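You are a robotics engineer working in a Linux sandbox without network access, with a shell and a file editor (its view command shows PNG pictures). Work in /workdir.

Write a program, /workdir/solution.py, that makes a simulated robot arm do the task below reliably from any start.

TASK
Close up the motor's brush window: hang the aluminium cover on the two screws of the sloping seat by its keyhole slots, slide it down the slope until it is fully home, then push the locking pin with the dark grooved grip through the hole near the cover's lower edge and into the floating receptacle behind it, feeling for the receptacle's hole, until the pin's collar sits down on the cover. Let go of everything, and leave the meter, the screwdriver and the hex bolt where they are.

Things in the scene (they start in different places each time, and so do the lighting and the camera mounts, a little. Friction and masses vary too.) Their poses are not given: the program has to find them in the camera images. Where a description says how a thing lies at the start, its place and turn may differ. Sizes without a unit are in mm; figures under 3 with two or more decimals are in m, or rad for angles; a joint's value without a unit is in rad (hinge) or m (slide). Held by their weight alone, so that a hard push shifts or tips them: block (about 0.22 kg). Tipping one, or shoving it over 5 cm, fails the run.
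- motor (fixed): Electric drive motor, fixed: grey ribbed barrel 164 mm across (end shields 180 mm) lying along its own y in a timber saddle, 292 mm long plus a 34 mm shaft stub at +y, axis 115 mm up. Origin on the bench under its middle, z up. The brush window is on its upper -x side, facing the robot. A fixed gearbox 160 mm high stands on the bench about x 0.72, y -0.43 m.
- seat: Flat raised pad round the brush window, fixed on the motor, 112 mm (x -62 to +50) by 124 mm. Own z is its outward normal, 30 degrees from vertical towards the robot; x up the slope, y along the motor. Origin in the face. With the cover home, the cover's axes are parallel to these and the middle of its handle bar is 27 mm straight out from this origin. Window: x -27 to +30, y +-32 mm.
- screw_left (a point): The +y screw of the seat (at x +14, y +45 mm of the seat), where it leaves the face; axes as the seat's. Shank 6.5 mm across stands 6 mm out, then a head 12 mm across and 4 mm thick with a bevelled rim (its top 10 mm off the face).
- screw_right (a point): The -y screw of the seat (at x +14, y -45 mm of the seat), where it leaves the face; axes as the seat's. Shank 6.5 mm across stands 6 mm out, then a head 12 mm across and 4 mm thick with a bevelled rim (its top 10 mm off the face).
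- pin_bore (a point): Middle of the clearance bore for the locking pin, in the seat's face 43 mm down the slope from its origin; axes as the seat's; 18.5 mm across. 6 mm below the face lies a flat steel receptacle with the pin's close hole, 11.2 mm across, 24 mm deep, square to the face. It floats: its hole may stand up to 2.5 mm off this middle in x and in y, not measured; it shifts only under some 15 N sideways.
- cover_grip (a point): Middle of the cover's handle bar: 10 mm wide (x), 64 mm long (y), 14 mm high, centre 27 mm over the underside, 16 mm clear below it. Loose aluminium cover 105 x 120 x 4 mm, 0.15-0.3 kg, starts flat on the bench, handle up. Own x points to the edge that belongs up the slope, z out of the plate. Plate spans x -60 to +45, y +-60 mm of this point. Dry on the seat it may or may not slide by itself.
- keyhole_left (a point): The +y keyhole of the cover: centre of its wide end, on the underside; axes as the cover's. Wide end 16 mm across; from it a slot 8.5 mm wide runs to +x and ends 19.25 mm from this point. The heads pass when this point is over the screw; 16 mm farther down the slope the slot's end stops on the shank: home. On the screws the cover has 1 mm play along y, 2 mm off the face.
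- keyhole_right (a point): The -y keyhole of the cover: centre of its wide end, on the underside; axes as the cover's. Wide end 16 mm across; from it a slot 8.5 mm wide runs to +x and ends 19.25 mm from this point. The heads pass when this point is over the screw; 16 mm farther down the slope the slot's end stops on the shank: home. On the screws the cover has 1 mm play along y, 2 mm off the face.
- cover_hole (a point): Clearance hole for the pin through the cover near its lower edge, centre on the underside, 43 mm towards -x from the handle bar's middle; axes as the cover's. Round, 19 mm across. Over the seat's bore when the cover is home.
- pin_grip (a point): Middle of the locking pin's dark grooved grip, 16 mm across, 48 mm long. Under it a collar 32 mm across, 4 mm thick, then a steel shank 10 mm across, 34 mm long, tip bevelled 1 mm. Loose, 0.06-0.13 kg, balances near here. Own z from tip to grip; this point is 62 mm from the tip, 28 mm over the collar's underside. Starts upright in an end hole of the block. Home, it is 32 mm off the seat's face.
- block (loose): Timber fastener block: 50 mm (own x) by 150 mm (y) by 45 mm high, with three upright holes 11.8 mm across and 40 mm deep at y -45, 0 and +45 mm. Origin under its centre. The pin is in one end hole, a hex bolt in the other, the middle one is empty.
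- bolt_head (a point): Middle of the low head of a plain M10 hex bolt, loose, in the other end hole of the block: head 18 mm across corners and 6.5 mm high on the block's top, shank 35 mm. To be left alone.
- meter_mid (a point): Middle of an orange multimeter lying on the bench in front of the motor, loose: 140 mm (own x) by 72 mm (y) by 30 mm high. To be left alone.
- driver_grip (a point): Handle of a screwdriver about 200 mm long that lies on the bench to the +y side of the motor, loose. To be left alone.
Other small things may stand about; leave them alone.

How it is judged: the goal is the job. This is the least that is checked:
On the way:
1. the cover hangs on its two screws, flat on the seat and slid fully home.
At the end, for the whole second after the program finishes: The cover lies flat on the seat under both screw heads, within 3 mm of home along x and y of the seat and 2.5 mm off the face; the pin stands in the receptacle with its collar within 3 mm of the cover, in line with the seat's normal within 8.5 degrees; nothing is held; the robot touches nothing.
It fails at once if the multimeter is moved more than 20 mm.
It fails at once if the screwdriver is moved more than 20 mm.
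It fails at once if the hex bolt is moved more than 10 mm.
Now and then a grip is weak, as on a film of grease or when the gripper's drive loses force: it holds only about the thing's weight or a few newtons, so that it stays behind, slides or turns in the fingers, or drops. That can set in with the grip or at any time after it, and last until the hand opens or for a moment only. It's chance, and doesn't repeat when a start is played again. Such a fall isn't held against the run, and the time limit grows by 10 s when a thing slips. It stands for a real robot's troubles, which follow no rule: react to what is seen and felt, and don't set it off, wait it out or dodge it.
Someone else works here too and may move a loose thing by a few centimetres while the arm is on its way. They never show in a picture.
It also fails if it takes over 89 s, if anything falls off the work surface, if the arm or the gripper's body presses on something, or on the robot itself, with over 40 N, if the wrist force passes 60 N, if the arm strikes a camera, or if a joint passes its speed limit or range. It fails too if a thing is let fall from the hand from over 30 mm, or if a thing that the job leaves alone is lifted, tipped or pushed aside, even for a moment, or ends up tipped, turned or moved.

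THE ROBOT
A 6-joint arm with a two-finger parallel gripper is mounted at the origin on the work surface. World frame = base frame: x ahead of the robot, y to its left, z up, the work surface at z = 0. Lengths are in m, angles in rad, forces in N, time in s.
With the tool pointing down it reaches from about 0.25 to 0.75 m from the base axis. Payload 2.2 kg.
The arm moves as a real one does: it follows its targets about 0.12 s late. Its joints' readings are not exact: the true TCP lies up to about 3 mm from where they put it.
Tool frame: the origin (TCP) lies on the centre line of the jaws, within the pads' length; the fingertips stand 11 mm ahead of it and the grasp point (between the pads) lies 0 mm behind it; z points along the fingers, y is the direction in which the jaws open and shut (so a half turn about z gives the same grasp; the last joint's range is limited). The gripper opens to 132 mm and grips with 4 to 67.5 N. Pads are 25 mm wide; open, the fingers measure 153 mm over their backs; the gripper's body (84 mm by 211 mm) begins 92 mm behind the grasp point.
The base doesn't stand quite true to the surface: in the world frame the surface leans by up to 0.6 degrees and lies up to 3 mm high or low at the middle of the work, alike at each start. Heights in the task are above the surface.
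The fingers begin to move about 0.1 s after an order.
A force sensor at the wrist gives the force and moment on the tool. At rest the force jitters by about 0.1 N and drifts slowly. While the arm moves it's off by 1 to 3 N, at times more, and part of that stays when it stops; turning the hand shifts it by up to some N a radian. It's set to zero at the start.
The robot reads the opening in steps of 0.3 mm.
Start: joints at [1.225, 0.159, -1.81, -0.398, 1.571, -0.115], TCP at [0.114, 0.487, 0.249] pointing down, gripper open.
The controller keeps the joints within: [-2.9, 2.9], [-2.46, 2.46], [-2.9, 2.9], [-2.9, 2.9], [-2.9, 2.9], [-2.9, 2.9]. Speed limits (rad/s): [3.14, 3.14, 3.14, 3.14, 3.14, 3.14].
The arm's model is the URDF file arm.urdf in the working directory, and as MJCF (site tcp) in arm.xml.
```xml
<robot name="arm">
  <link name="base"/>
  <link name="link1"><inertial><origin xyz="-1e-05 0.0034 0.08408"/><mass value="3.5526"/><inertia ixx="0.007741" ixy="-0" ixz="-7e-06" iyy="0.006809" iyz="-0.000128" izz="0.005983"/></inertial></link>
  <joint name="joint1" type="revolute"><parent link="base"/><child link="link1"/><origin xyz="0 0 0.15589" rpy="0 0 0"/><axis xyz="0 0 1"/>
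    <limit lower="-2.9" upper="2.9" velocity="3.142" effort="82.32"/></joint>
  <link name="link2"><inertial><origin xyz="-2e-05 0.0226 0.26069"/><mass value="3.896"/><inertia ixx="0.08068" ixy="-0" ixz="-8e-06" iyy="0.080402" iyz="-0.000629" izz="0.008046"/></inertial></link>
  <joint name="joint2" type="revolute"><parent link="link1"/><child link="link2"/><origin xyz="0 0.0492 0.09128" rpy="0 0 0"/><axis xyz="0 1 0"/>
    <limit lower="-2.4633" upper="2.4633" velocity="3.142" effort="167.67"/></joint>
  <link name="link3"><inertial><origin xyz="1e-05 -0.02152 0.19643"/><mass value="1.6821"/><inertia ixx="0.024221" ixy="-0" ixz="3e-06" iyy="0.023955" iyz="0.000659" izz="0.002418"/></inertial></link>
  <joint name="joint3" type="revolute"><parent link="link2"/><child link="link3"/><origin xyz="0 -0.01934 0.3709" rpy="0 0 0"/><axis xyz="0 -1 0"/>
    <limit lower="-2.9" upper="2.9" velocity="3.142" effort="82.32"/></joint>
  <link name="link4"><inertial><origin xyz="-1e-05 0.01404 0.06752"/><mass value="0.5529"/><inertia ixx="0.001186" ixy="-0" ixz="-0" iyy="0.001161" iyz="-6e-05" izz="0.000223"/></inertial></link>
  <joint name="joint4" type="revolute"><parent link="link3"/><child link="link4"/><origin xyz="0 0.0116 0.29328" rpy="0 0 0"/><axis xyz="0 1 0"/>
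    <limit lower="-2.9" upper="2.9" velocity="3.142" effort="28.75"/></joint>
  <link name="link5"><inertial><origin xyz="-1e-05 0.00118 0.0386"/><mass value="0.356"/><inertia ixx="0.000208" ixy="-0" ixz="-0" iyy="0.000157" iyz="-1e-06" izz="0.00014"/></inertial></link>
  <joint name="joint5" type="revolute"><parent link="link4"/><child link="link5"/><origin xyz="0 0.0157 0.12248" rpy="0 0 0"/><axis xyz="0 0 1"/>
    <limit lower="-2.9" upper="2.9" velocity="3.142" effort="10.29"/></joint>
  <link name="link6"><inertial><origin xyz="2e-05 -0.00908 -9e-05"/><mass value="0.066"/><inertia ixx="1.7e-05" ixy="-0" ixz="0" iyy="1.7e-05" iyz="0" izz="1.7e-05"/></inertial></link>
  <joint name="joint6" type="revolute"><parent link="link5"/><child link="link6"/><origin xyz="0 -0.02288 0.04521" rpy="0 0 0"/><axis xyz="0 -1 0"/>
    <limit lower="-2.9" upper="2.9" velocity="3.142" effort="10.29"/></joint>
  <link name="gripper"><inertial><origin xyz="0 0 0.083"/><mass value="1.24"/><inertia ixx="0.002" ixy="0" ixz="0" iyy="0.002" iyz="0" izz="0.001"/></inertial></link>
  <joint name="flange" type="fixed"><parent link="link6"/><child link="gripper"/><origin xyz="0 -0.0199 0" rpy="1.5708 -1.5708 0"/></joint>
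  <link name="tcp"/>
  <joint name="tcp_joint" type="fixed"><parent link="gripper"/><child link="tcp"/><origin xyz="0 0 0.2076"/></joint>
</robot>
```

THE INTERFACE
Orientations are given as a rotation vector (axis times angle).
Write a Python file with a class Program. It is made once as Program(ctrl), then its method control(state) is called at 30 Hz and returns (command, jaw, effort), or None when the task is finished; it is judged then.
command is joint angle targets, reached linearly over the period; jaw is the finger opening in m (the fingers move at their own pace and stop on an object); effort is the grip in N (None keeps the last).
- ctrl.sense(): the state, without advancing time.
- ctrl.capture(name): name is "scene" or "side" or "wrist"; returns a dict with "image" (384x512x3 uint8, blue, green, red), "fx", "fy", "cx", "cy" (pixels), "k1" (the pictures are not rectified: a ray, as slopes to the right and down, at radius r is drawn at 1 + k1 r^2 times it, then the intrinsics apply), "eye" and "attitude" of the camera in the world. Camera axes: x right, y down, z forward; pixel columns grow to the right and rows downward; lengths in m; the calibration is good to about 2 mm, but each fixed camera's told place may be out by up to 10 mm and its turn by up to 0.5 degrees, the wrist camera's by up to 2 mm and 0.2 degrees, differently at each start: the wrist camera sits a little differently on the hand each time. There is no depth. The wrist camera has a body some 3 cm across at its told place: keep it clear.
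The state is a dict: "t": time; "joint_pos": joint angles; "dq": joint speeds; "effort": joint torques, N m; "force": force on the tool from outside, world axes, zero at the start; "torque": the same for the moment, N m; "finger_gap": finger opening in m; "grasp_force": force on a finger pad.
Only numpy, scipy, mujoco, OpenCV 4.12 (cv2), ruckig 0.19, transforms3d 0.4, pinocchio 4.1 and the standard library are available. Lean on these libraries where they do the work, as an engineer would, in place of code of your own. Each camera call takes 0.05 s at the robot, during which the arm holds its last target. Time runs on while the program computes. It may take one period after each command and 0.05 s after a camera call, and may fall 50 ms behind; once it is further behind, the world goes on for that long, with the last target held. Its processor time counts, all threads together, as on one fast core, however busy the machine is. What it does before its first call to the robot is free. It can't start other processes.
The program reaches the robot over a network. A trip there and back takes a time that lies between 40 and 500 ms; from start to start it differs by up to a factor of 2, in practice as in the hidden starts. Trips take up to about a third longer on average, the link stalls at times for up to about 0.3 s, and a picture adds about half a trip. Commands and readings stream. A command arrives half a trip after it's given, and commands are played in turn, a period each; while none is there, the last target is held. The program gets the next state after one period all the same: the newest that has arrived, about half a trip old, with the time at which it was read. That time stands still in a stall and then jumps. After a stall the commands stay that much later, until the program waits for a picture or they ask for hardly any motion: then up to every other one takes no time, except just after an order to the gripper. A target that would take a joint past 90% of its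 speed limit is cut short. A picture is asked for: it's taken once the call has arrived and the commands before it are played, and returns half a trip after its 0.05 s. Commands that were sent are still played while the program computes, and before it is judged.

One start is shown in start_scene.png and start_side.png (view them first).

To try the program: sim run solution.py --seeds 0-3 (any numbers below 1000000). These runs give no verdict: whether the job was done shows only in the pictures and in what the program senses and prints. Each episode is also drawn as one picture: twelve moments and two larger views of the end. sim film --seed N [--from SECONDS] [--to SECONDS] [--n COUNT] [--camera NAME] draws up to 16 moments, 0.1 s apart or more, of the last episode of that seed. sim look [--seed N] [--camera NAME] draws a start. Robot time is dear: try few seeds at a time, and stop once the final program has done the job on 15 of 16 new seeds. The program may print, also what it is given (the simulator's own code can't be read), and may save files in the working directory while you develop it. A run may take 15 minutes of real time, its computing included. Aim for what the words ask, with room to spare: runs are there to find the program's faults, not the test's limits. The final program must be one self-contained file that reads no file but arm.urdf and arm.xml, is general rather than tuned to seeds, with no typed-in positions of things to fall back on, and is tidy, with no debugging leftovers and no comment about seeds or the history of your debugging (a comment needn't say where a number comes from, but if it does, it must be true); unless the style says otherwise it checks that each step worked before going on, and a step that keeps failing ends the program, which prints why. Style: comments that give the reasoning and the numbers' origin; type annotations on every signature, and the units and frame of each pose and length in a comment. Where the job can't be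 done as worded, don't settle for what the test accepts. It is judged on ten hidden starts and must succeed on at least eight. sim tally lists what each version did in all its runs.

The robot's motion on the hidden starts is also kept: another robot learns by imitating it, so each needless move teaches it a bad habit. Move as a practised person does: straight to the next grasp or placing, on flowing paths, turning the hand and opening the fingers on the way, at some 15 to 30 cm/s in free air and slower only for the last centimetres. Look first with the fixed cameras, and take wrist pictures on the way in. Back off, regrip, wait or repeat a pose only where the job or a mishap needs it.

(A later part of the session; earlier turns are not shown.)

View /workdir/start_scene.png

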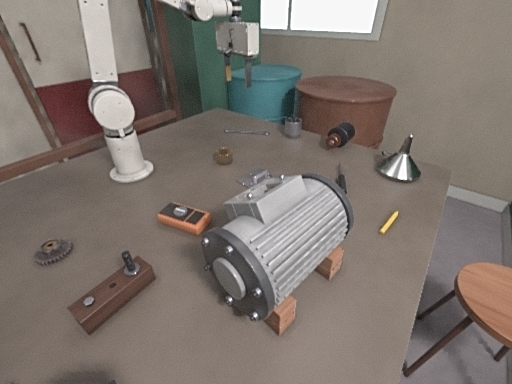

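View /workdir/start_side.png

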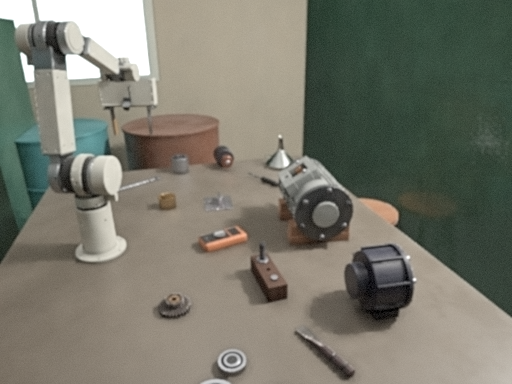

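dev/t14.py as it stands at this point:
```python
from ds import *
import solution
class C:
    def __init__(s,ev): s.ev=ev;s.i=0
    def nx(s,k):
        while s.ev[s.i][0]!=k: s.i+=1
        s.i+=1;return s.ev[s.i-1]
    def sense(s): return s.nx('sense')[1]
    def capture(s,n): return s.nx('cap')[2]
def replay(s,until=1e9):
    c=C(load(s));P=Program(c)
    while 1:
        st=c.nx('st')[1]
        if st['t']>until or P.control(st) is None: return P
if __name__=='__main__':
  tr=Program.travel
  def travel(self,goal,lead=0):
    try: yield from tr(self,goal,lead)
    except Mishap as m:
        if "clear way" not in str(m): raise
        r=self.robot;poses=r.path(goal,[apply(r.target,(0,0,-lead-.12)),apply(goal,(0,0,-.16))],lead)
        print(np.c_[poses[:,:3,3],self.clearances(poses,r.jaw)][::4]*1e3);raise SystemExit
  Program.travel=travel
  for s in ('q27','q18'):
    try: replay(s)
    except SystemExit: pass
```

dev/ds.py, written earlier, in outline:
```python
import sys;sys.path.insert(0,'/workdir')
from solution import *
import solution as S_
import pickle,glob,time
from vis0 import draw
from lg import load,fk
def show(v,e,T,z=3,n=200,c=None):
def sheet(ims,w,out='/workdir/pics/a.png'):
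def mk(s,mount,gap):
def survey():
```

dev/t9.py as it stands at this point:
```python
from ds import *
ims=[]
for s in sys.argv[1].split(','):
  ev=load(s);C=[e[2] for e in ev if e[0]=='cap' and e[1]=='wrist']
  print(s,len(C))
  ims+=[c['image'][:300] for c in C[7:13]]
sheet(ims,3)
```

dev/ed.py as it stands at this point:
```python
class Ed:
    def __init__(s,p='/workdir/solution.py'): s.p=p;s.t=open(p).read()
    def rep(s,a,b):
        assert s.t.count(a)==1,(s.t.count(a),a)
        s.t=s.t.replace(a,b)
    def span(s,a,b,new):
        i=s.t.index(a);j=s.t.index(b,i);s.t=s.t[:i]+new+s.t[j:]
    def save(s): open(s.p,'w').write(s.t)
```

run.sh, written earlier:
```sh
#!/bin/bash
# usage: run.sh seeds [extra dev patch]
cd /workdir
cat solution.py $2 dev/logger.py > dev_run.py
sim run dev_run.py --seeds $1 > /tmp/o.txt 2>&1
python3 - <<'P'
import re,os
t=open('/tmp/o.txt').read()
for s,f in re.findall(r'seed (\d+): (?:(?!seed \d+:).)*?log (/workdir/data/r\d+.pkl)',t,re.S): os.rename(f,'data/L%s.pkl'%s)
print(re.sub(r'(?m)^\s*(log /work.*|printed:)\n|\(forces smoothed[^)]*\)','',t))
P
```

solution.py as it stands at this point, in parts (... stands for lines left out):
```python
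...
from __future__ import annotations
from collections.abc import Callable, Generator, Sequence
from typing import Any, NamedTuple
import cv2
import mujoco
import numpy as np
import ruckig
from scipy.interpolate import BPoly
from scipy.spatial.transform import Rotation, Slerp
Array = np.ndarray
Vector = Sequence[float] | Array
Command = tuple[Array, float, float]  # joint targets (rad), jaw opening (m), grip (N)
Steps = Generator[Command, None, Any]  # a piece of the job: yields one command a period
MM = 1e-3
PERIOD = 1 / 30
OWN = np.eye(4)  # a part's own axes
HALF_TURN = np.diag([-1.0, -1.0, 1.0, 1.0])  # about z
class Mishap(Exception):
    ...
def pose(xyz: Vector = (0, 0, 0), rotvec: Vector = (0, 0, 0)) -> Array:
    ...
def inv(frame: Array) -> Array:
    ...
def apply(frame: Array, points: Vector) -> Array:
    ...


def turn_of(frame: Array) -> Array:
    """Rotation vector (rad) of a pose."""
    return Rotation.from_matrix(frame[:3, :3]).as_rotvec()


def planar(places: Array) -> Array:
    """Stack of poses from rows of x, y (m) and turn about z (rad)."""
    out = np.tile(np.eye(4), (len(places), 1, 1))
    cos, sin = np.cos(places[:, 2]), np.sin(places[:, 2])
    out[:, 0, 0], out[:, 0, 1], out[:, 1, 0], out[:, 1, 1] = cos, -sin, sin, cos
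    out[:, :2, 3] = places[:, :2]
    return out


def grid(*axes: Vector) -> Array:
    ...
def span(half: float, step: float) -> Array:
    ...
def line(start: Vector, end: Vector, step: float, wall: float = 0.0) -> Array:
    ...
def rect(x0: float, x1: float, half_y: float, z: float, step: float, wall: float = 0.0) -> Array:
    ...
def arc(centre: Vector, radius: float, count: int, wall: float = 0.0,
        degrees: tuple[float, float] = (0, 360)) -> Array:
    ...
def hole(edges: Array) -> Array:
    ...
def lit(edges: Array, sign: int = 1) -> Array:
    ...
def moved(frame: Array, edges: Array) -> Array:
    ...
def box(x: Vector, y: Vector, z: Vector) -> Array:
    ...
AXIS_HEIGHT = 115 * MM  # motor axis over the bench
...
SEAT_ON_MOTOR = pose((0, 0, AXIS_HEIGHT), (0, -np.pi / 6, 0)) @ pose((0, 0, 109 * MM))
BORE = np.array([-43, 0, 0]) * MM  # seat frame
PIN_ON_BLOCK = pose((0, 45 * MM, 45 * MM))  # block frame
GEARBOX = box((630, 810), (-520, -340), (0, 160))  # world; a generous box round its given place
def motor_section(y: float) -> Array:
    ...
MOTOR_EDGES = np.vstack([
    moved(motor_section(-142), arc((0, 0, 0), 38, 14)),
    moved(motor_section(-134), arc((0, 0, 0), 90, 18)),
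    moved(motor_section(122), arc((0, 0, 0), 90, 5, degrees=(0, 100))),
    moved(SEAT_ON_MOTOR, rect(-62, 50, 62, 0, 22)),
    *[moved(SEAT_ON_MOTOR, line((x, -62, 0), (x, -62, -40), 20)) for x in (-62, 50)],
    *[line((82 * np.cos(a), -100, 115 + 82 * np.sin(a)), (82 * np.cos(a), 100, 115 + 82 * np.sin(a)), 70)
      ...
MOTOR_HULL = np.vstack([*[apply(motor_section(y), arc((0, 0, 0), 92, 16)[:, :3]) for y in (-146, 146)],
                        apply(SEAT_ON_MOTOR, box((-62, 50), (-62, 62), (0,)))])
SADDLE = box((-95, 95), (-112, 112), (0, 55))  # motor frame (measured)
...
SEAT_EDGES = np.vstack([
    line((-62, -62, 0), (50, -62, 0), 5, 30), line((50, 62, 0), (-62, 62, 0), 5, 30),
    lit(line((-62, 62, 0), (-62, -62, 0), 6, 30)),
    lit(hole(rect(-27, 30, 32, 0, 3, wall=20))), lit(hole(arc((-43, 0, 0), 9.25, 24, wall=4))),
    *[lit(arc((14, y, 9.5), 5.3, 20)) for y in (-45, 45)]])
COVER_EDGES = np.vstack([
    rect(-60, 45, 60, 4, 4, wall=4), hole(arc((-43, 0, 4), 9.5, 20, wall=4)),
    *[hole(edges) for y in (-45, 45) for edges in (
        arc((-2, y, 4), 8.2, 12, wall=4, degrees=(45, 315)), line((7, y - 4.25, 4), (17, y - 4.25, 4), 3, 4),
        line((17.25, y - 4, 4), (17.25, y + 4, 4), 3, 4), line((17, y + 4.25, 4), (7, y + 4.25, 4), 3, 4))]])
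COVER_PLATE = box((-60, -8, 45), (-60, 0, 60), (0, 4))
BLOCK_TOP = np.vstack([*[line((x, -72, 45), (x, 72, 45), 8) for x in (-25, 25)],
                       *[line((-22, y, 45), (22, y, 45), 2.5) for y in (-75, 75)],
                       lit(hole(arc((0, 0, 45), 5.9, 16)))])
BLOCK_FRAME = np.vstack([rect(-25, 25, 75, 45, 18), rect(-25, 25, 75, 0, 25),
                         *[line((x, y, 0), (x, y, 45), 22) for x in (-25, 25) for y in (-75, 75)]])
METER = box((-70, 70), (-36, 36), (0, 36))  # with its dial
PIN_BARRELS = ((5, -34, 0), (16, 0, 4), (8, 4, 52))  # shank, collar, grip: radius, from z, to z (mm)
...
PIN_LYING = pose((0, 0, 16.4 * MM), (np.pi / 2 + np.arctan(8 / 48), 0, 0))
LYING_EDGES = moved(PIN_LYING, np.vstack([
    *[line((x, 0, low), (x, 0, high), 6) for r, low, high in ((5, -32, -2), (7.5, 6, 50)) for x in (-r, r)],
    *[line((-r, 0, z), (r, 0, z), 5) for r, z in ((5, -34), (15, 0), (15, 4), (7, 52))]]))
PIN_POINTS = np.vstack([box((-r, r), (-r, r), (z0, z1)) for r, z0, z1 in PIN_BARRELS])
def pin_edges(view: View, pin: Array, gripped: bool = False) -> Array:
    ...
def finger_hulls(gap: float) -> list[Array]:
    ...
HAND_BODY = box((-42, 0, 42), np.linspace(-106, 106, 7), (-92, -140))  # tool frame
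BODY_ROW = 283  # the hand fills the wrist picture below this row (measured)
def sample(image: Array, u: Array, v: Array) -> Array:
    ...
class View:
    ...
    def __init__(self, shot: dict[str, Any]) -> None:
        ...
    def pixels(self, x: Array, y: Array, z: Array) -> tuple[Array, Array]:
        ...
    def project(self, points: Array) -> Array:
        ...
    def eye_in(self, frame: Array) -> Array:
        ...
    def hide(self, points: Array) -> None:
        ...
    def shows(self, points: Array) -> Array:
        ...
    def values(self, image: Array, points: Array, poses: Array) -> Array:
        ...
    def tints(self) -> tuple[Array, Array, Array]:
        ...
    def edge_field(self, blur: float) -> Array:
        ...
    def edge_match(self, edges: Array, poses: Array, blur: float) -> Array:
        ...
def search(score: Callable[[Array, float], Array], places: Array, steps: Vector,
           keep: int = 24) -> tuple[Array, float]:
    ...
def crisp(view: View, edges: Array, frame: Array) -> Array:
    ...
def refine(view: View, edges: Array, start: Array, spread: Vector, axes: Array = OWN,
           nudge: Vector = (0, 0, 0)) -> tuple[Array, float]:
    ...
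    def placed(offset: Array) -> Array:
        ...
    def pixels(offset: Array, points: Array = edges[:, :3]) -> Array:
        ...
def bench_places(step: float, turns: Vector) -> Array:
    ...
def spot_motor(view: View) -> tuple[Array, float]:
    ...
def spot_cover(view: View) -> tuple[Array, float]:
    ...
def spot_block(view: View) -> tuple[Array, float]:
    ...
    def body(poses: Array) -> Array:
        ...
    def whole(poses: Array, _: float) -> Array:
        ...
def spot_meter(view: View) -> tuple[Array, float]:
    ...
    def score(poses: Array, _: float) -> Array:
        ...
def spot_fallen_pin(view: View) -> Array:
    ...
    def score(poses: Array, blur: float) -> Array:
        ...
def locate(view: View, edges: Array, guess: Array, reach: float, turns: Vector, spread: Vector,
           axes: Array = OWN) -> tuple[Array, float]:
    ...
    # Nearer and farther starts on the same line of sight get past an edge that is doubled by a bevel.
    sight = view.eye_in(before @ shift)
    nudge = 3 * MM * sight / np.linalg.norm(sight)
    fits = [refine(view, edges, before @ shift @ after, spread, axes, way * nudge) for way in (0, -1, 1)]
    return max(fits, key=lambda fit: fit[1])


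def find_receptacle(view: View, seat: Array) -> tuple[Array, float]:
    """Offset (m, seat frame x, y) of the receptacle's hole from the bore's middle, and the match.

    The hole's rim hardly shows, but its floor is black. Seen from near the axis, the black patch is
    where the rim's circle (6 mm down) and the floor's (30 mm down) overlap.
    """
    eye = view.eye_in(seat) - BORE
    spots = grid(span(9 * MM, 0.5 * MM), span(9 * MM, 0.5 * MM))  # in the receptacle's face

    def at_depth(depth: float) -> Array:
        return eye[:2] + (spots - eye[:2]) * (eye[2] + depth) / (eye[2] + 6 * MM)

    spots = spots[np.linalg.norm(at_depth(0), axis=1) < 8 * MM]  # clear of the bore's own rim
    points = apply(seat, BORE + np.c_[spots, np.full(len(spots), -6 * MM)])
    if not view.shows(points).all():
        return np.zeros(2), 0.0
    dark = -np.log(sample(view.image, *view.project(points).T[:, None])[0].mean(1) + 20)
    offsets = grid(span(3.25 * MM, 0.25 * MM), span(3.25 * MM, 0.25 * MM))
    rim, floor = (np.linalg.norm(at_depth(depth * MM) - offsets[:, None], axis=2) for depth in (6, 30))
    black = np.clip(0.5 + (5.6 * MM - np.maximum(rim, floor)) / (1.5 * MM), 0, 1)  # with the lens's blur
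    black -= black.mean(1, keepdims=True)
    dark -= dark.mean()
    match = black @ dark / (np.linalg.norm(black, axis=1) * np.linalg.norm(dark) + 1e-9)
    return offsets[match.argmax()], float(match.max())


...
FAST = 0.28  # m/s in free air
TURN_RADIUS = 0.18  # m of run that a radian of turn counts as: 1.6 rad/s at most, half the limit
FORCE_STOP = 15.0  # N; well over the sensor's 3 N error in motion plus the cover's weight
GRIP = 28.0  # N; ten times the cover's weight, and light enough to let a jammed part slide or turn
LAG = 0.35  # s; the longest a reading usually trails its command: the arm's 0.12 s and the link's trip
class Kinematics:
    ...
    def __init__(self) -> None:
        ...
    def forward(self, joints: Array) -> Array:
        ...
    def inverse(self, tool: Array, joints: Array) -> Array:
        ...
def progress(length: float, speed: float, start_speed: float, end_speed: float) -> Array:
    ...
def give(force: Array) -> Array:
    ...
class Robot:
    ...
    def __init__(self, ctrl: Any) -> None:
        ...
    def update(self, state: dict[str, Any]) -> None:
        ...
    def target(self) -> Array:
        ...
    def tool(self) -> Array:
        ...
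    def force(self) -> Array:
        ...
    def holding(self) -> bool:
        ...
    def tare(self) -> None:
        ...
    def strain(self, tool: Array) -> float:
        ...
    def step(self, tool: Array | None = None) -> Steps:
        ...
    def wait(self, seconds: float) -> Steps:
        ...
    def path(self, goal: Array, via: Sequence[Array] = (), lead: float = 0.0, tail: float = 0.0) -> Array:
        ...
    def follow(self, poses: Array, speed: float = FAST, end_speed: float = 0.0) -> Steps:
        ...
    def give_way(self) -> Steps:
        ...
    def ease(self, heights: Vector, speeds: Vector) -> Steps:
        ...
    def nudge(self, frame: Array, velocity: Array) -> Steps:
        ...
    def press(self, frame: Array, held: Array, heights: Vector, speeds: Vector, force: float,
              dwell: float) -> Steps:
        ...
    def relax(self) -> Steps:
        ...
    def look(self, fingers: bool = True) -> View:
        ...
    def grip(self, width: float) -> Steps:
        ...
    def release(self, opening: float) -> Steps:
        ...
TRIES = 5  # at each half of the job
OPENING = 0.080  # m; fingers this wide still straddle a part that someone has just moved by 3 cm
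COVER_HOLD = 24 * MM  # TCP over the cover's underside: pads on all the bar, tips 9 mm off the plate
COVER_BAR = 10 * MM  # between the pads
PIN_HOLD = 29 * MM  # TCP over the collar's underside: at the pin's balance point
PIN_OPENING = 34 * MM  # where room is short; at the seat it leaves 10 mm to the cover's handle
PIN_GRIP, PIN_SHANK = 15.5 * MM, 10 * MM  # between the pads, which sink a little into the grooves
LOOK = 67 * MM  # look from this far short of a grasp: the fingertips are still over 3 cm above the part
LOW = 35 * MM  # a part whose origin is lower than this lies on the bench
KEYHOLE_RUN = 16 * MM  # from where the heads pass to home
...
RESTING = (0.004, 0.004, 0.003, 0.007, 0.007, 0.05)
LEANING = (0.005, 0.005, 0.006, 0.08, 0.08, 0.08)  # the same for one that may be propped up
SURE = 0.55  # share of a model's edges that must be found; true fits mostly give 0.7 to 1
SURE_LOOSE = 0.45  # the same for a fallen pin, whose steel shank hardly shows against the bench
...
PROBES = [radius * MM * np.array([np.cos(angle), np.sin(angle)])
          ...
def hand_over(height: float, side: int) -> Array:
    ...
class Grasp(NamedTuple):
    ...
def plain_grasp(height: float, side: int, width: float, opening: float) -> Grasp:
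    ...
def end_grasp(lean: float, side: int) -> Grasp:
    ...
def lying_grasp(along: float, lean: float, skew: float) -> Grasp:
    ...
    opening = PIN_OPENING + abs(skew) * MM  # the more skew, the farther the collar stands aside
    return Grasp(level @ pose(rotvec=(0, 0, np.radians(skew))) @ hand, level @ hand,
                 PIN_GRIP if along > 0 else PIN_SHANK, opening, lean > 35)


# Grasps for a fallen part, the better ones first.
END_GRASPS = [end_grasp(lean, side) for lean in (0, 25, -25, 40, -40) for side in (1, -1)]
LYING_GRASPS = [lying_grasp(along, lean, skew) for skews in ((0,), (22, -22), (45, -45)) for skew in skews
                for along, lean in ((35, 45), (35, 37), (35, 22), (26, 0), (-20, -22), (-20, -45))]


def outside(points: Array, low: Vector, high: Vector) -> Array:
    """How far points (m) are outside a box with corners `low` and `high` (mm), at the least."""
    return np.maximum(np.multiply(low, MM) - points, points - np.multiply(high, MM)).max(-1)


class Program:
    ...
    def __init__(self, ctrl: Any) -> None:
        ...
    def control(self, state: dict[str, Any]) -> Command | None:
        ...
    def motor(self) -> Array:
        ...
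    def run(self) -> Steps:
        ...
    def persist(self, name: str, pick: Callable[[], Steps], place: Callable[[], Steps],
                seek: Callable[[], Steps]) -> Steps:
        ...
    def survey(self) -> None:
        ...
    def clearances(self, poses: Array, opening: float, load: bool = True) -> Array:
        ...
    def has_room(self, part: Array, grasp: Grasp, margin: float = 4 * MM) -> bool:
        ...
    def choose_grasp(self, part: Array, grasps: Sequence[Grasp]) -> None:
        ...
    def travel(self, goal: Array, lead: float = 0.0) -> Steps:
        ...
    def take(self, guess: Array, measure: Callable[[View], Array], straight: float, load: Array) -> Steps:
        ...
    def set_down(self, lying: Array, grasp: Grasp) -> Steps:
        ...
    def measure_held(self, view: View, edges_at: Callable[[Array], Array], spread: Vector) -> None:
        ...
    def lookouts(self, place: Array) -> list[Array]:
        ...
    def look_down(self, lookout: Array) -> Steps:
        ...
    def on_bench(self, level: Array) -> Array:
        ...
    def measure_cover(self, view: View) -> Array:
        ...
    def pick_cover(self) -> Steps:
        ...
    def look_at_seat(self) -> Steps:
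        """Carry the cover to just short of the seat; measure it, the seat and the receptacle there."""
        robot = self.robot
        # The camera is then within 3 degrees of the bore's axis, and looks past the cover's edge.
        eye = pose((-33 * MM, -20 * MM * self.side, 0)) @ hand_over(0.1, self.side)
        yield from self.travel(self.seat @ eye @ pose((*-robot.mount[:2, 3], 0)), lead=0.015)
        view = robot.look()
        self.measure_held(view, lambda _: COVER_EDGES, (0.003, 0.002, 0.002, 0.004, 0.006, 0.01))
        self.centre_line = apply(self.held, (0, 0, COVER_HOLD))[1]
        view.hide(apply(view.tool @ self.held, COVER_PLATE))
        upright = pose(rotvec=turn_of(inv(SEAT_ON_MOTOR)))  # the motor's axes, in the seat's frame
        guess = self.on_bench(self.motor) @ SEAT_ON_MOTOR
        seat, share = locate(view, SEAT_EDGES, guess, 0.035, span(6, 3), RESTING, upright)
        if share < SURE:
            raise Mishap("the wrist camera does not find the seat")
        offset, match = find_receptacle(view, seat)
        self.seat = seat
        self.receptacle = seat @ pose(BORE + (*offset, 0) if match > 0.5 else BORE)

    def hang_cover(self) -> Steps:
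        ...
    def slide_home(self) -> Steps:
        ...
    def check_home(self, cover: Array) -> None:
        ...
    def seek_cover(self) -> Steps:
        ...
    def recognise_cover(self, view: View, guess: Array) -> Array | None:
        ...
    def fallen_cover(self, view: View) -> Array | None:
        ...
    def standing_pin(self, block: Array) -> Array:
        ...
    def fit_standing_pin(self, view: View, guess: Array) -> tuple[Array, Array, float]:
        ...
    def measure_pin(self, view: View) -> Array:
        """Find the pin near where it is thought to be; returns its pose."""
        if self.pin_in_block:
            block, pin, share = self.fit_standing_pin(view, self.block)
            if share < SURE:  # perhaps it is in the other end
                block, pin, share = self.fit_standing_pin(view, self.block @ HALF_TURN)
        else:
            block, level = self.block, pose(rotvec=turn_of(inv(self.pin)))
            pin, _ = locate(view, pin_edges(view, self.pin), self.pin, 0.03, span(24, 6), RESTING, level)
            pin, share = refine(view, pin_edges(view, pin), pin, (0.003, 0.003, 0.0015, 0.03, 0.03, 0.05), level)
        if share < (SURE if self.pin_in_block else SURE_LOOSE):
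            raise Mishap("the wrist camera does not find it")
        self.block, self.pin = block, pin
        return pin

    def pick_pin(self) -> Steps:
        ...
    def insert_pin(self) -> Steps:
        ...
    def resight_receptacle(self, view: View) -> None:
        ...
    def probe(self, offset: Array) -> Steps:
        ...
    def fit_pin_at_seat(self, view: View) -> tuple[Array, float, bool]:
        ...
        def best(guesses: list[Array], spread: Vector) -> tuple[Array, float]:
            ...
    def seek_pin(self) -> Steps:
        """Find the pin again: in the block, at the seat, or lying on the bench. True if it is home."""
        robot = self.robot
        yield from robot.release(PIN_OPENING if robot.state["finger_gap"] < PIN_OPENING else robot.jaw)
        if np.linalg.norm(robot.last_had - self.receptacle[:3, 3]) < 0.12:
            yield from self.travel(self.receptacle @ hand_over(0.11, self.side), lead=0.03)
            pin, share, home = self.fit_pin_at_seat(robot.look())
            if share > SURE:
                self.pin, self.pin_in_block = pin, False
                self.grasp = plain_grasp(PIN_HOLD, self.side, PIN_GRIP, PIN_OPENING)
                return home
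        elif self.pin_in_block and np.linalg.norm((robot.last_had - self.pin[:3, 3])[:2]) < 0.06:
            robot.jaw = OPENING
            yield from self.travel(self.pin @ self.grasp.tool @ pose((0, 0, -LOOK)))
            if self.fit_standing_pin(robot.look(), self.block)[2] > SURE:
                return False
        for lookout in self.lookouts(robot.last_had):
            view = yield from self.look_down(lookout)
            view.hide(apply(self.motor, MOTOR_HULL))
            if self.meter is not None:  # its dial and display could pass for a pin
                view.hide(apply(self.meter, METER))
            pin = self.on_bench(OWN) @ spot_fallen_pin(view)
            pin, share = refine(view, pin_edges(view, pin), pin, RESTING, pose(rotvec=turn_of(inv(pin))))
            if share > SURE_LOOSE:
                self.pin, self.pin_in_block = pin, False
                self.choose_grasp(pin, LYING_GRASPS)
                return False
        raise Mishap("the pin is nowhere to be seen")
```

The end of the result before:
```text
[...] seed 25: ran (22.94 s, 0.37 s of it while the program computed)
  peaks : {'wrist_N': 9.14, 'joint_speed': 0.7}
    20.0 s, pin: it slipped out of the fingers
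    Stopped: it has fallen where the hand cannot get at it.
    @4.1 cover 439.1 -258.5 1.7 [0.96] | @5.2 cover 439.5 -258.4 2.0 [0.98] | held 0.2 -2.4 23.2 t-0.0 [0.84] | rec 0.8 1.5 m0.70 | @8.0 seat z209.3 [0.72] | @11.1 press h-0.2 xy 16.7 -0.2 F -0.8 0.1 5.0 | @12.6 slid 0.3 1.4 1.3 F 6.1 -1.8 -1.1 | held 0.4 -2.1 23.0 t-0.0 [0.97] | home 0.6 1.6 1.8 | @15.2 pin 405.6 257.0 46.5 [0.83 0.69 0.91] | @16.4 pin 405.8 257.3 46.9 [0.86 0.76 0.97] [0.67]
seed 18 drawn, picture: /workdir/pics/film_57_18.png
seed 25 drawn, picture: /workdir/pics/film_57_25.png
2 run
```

```bash
cd /workdir/dev && for s in 18 25; do cp ../data/L$s.pkl ../data/Lr$s.pkl; done; cat > t16.py <<'E'
from t14 import *
import itertools
def g(self,p,G):
    if G is not LYING_GRASPS: return cg(self,p,G)
    m=inv(self.motor)@p;print('pin in motor',m[:3,3]*1e3,'axis',m[:3,2])
    R=[]
    for w in itertools.product((46,35,26,-20,-27),(55,45,35,22,0,-22,-35,-45,-55),(0,22,-22,35,-35,45,-45,60,-60)):
        if w[0]*w[1]<0: continue
        g=lying_grasp(*w);way=np.array([p@g.tool@pose((0,0,-b)) for b in (0,LOOK/2,LOOK)])
        c=self.clearances(way,g.opening,False)[:,:-1].min(0)*1e3
        if c.min()>-3 and self.robot.strain(way[0])<99: R.append((abs(w[2]),-c.min(),w,np.round(c)))
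    for r in sorted(R,key=lambda r:r[:2])[:7]: print('  ',r[2:])
    raise SystemExit
cg=Program.choose_grasp;Program.choose_grasp=g
for s in ('r18','r25','p24','p25'):
    print(s)
    try: replay(s)
    except (SystemExit,IndexError): pass
E
OPENBLAS_NUM_THREADS=1 python3 t16.py; cat > t9.py <<'E'
from ds import *
ims=[]
for s,a,b in (('r18',8,16),('r25',7,8)):
  ev=load(s);C=[e[2] for e in ev if e[0]=='cap' and e[1]=='wrist']
  ims+=[c['image'][:300] for c in C[a:b]]
sheet(ims,3)
E
python3 t9.py
```

View /workdir/pics/a.png

```text
r18
20.3 s, pin: it slipped out of the fingers
pin in motor [-117.62 -107.32   14.97] axis [ 0.91 -0.39 -0.16]
   ((-27, -35, 0), array([ 21.00,  13.00,  80.00, 175.00,  46.00]))
   ((-20, -35, 0), array([ 15.00,   8.00,  77.00, 169.00,  52.00]))
   ((-27, -22, 0), array([  5.00,   5.00,  68.00, 156.00,  57.00]))
   ((-20, -22, 0), array([ -2.00,   0.00,  67.00, 151.00,  62.00]))
   ((-27, -35, 22), array([ 29.00,  28.00,  65.00, 144.00,  46.00]))
   ((-20, -35, 22), array([ 23.00,  23.00,  61.00, 140.00,  50.00]))
   ((-27, -45, -22), array([ -0.00,  21.00, 122.00, 208.00,  23.00]))
r25
20.0 s, pin: it slipped out of the fingers
pin in motor [-84.02  -0.31  18.36] axis [-0.19  0.97 -0.16]
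p24
20.0 s, pin: it slipped out of the fingers
pin in motor [-68.00  -2.76  17.84] axis [-0.50  0.85 -0.16]
p25
5.4 s, cover: the wrist camera does not find it
15.1 s, cover: the wrist camera does not find it
```

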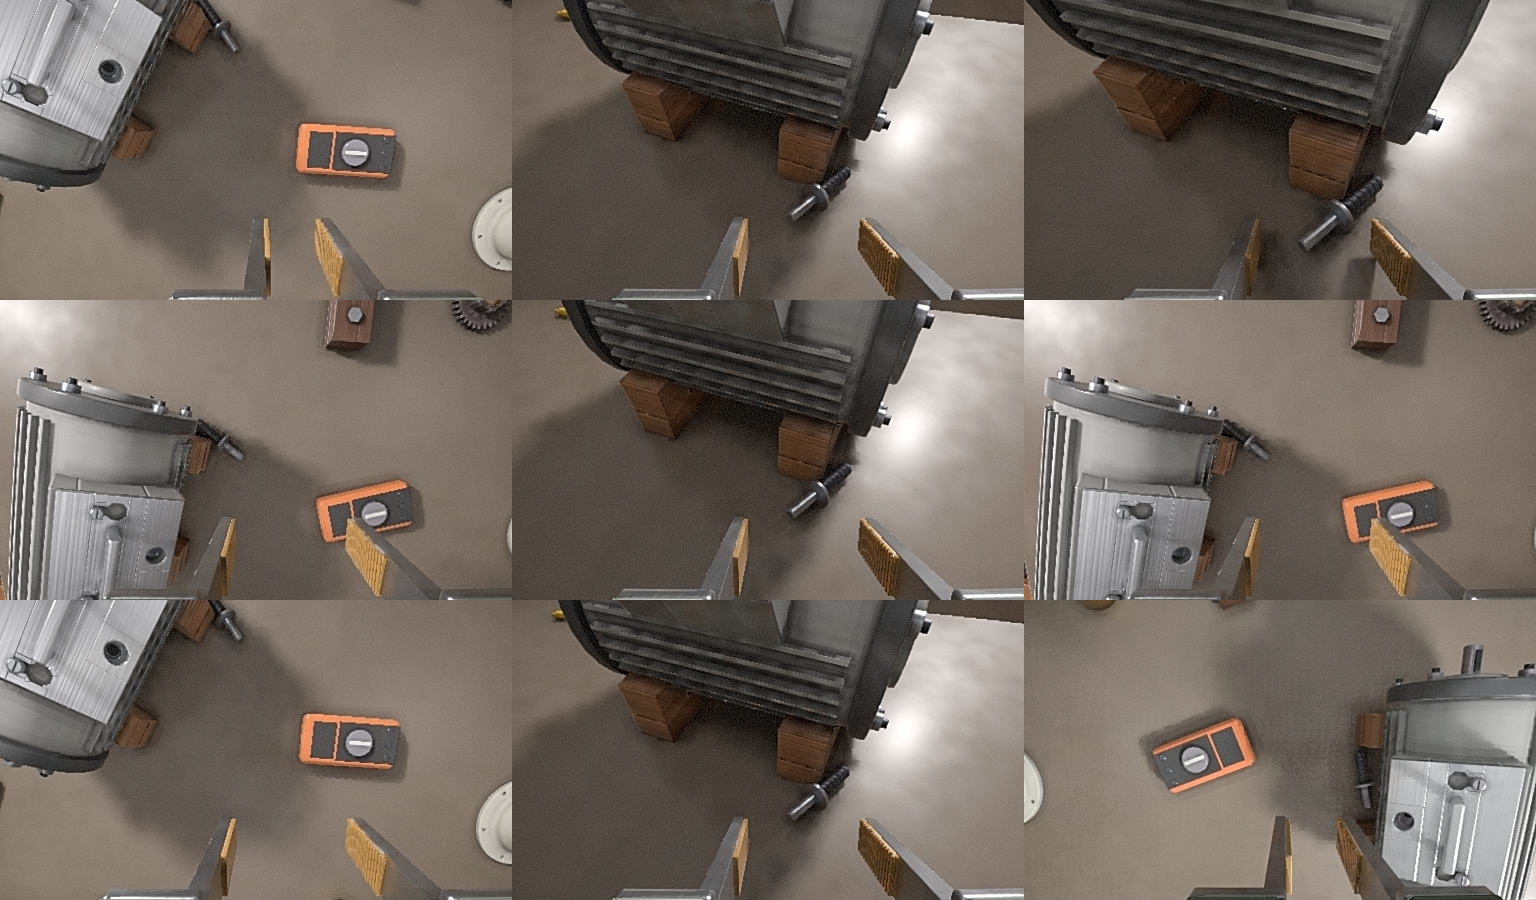

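```bash
cd /workdir/dev && cat > e6.py <<'E'
from ed import Ed
e=Ed()
e.span("LYING_GRASPS = [","def outside(",'''LYING_GRASPS = [lying_grasp(along, lean, skew) for skew in (0, 22, -22, 45, -45)
                for along, lean in ((35, 45), (35, 37), (35, 22), (26, 0), (-23, -22), (-23, -35), (-23, -45))
                if along > 0 or abs(skew) < 30]  # on the short shank, very skew jaws would catch the collar


''')
e.span("            block, level = self.block, pose(rotvec=turn_of(inv(self.pin)))","        if share < (SURE if",'''            block = self.block
            near = locate(view, pin_edges(view, self.pin), self.pin, 0.03, span(24, 6), RESTING, levelled(self.pin))[0]
            guesses = [self.pin, near, *([self.on_bench(OWN) @ spot_fallen_pin(view)] if self.pin[2, 3] < LOW else [])]
            pin, share = max((fit_loose_pin(view, guess) for guess in guesses), key=lambda fit: fit[1])
''')
e.rep('''            pin = self.on_bench(OWN) @ spot_fallen_pin(view)
            pin, share = refine(view, pin_edges(view, pin), pin, RESTING, pose(rotvec=turn_of(inv(pin))))
''','''            pin, share = fit_loose_pin(view, self.on_bench(OWN) @ spot_fallen_pin(view))
''')
e.rep('''def find_receptacle(''','''def fit_loose_pin(view: View, guess: Array) -> tuple[Array, float]:
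    """Pose of a pin that is out of the block and close to `guess`, and the agreement."""
    return refine(view, pin_edges(view, guess), guess, (0.003, 0.003, 0.0015, 0.02, 0.02, 0.05), levelled(guess))


def find_receptacle(''')
e.rep('''def planar(''','''def levelled(frame: Array) -> Array:
    """The world's axes, as a pose in `frame` at its origin."""
    return pose(rotvec=-turn_of(frame))


def planar(''')
e.rep("upright = pose(rotvec=turn_of(inv(SEAT_ON_MOTOR)))  # the motor's axes, in the seat's frame\n        guess","guess")
e.rep("span(6, 3), RESTING, upright)","span(6, 3), RESTING, levelled(guess))")
e.save()
E
python3 e6.py; cat > t17.py <<'E'
from ds import *
I,V,L=run('r18');pin=None
for i in (7,8,9,11,14,15):
    v=V[i]
    g=pose((0,0,.002))@spot_fallen_pin(v)
    if pin is None: pin=fit_loose_pin(v,g)[0]
    near=locate(v,pin_edges(v,pin),pin,0.03,span(24,6),RESTING,levelled(pin))[0]
    print(i,[(np.round(T[:3,3]*1e3,1),round(q,2)) for T,q in (fit_loose_pin(v,x) for x in (pin,near,g))])
E
OPENBLAS_NUM_THREADS=1 python3 t17.py
```

```text
7 [(array([ 552.40, -111.90,   18.20]), 0.69), (array([ 552.40, -111.90,   18.10]), 0.69), (array([ 552.40, -112.00,   18.20]), 0.72)]
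8 [(array([ 550.20, -112.90,   18.20]), 0.64), (array([ 549.40, -112.70,   19.50]), 0.64), (array([ 554.90, -111.70,   17.60]), 0.18)]
9 [(array([ 550.70, -113.00,   18.30]), 0.53), (array([ 549.30, -113.70,   20.00]), 0.36), (array([ 554.90, -118.40,   18.20]), 0.17)]
11 [(array([ 550.50, -112.90,   18.10]), 0.68), (array([ 549.90, -112.80,   19.10]), 0.67), (array([ 550.70, -117.90,   17.50]), 0.34)]
14 [(array([ 550.40, -112.90,   18.00]), 0.63), (array([ 550.00, -112.80,   18.60]), 0.65), (array([ 556.50, -123.40,   18.10]), 0.24)]
15 [(array([ 550.80, -113.00,   18.10]), 0.58), (array([ 550.60, -112.90,   18.40]), 0.6), (array([ 557.40, -120.50,   18.40]), 0.19)]
```

```bash
cd /workdir/dev && cat > e7.py <<'E'
from ed import Ed
e=Ed()
e.span("            guesses = [self.pin, near,","        if share < (SURE if",'''            pin, share = max(fit_loose_pin(view, self.pin), fit_loose_pin(view, near), key=lambda fit: fit[1])
''')
e.save()
E
python3 e7.py; cd ..; r(){ echo "[\"$1\",$2]" > dev/fault.json; dev/run.sh $3 dev/spyf.py; }; r pin 2.0 18; r pin 1.5 29; r pin 4.6 30; r cover 4.2 31
```

```text
seed 18: ran (54.28 s, 0.78 s of it while the program computed)
  peaks : {'wrist_N': 21.83, 'joint_speed': 0.63}; upsets: ['cover was moved 35 mm at 2.7 s']
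    19.6 s, pin: it slipped out of the fingers
    49.4 s, pin: it is not seen seated after letting go
    Done: the cover is home and the pin is seated.
    @3.6 cover 468.5 322.4 1.4 [0.95] | @4.8 cover 468.0 322.7 2.1 [0.93] | held -0.5 -0.5 23.5 t-0.1 [0.92] | rec 1.8 -0.5 m0.90 | @7.6 seat z211.7 [0.68] | @10.2 press h5.3 xy 16.5 -0.2 F -0.9 0.2 3.9 | @11.9 slid -0.8 -0.5 5.2 F 6.8 5.0 0.4 | held -0.3 -0.7 27.6 t-0.2 [0.96] | home -0.7 -0.7 1.4 | @14.7 pin 389.4 -373.2 46.2 [0.77 0.55 0.90] | @15.9 pin 389.5 -373.0 47.1 [0.89 0.81 0.89] | @21.0 GRASP [('L', 4)] | @23.2 pin 541.5 -125.0 17.8 [0.77 0.63 0.63 0.62] | @24.3 pin 541.8 -124.9 17.7 [0.60 0.60 0.59] | @30.1 press h-0.8 xy 0.5 0.3 F -0.6 -0.2 5.1 | @31.0 set down | @33.9 pin 468.2 319.8 13.9 [0.73 0.54 0.74] | @35.0 pin 468.7 320.2 13.9 [0.79 0.79 0.79] | held 23.7 -0.4 27.6 t-46.7 [0.69] | resight [0.53] | @41.6 press h28.0 xy 1.2 -0.1 F -4.1 -0.4 17.5 | @44.0 press h28.0 xy 1.2 1.1 F -5.4 -1.6 17.4 | @48.3 press h4.5 xy 0.7 -0.4 F -6.0 -0.2 19.9 | final False -7.6 -2.8 30.8 lean -8.3 -5.4 [0.47 0.54 0.43 0.30 0.46 0.40 0.41 0.37 0.41 0.26 0.22 0.21 0.20 0.34 0.21 0.21 0.28 0.21 0.19] | final True -3.6 0.6 3.8 lean 0.2 -4.9 [0.63 0.72] []
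seed 18 drawn, picture: /workdir/pics/film_58_18.png
1 run

seed 29: ran (26.53 s, 0.53 s of it while the program computed)
  peaks : {'wrist_N': 24.96, 'joint_speed': 0.6}
    20.0 s, pin: it slipped out of the fingers
    Stopped: the pin is nowhere to be seen.
    @4.4 cover 437.5 -320.5 2.7 [0.97] | @5.5 cover 437.7 -320.2 3.0 [0.96] | held 0.3 -0.6 23.9 t-0.1 [0.97] | rec -0.2 1.5 m0.88 | @8.4 seat z211.2 [0.75] | @11.8 press h-1.3 xy 16.7 -0.0 F -1.1 0.2 5.1 | @13.2 slid 0.4 -0.6 0.3 F 6.7 -0.1 -2.1 | held 0.3 -0.5 23.5 t-0.1 [0.98] | home 0.4 -0.5 0.9 | @15.5 pin 463.6 208.5 46.8 [0.85 0.77 0.92] | @16.7 pin 464.3 208.6 47.4 [0.81 0.70 0.91] [0.21 0.15 0.28]
seed 29 drawn, picture: /workdir/pics/film_59_29.png
1 run

seed 30: ran (88.92 s, 0.32 s of it while the program computed)
  peaks : {'wrist_N': 31.15, 'joint_speed': 0.39}
    49.5 s, pin: the receptacle's hole was not to be felt
    81.5 s, pin: the receptacle's hole was not to be felt
    Done: the cover is home and the pin is seated.
    @3.6 cover 426.6 333.2 -0.8 [0.97] | @4.6 cover 426.3 333.5 -0.1 [0.93] | held -0.3 -1.0 23.4 t-0.1 [0.94] | rec -1.0 0.5 m0.89 | @7.3 seat z209.5 [0.75] | @10.5 press h0.1 xy 16.6 -0.0 F -1.0 0.1 4.3 | @12.2 slid -1.3 1.8 1.8 F 6.2 -0.3 -1.6 | held -0.4 -1.1 23.2 t-0.3 [0.94] | home -1.2 2.0 2.2 | @14.5 pin 454.1 -202.7 45.1 [0.90 0.89 1.00] | @15.6 pin 454.4 -202.5 45.5 [0.83 0.73 0.93] | held -0.4 -0.8 28.3 t0.0 [0.81] | @21.8 press h26.2 xy 1.5 -0.0 F -8.7 0.1 22.5 | @23.9 press h26.3 xy 1.3 -0.5 F -3.5 -2.3 20.3 | @26.2 press h26.4 xy 0.6 0.2 F -4.2 4.6 19.6 | @28.4 press h26.2 xy 1.0 0.3 F -0.7 1.6 19.2 | @30.5 press h26.1 xy 1.3 -0.3 F -3.9 -0.2 19.7 | @32.6 press h26.5 xy 1.0 -0.1 F -11.7 -1.4 19.7 | @35.0 press h26.5 xy 0.6 0.1 F -11.3 2.1 22.8 | @37.4 press h26.7 xy 0.7 -0.7 F -10.8 0.4 19.6 | @40.1 press h26.7 xy 4.2 -2.1 F -9.6 -1.2 28.3 | @42.6 press h26.3 xy 3.6 -0.2 F 1.6 -2.5 19.3 | @44.9 press h26.1 xy 3.9 -0.4 F 1.7 1.1 20.1 | @46.9 press h26.5 xy 2.8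 -0.2 F 0.8 5.4 20.0 | @49.0 press h26.8 xy 1.2 -0.6 F -8.8 2.7 18.6 | held -1.2 -0.8 28.0 t0.0 [0.53 0.60 0.53 0.72 0.63 0.54 0.50 0.42 0.42 0.62 0.52] | @53.2 press h26.5 xy 1.7 0.2 F -7.1 0.6 14.8 | @55.5 press h26.4 xy 1.1 -0.2 F -3.2 -1.3 19.5 | @57.7 press h26.7 xy 1.1 0.1 F -3.9 4.5 18.3 | @60.1 press h26.4 xy 1.0 0.6 F 0.5 2.2 19.3 | @62.2 press h26.2 xy 0.6 0.0 F -5.0 -0.1 23.8 | @64.4 press h26.6 xy 1.0 -0.2 F -13.2 1.1 19.9 | @66.8 press h26.6 xy 0.3 -0.0 F -11.4 3.1 20.2 | @69.1 press h27.0 xy 0.7 0.1 F -12.1 0.4 17.8 | @71.7 press h26.7 xy 0.5 -0.4 F -6.7 -2.8 19.6 | @73.9 press h26.6 xy 0.9 0.1 F 0.7 -2.9 17.9 | @76.5 press h26.3 xy 2.4 0.5 F -3.3 4.8 23.0 | @78.7 press h27.1 xy 0.6 -0.0 F -6.4 3.2 18.5 | @81.0 press h27.4 xy 0.7 -0.7 F -10.4 2.9 16.9 | held -2.8 -0.8 49.6 t2.8 [0.64 0.54 0.51 0.72 0.63 0.94 0.94] | @86.3 press h4.9 xy 1.6 -0.1 F -7.8 0.9 20.0 | final True -3.0 0.5 4.0 lean -0.2 -6.2 [0.30 0.69] []
seed 30 drawn, picture: /workdir/pics/film_60_30.png
1 run

seed 31: ran (26.63 s, 0.25 s of it while the program computed)
  peaks : {'wrist_N': 23.52, 'joint_speed': 0.3}; upsets: ['cover was moved 18 mm at 3.6 s']
    Done: the cover is home and the pin is seated.
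    @4.3 cover 490.3 -298.7 2.7 [0.98] | @5.4 cover 490.5 -298.7 2.7 [0.98] | held -0.1 1.0 24.0 t-0.0 [0.93] | rec 0.5 -0.5 m0.91 | @8.2 seat z211.2 [0.83] | @11.0 press h3.5 xy 16.6 -0.4 F -0.6 -0.0 5.4 | @12.4 slid -0.1 0.9 5.0 F 6.1 -1.3 -1.6 | held 0.1 1.2 27.3 t0.0 [0.99] | home -0.0 1.2 2.1 | @14.6 pin 459.3 152.9 47.2 [0.84 0.82 0.88] | @15.7 pin 459.4 153.0 47.2 [0.82 0.69 0.92] | held -0.0 0.7 29.7 t0.1 [0.86] | @24.0 press h2.8 xy 1.6 -0.1 F -9.0 0.2 21.5 | final True -2.3 -0.5 3.9 lean 0.2 -6.7 [0.60 0.71] []
seed 31 drawn, picture: /workdir/pics/film_61_31.png
1 run
```

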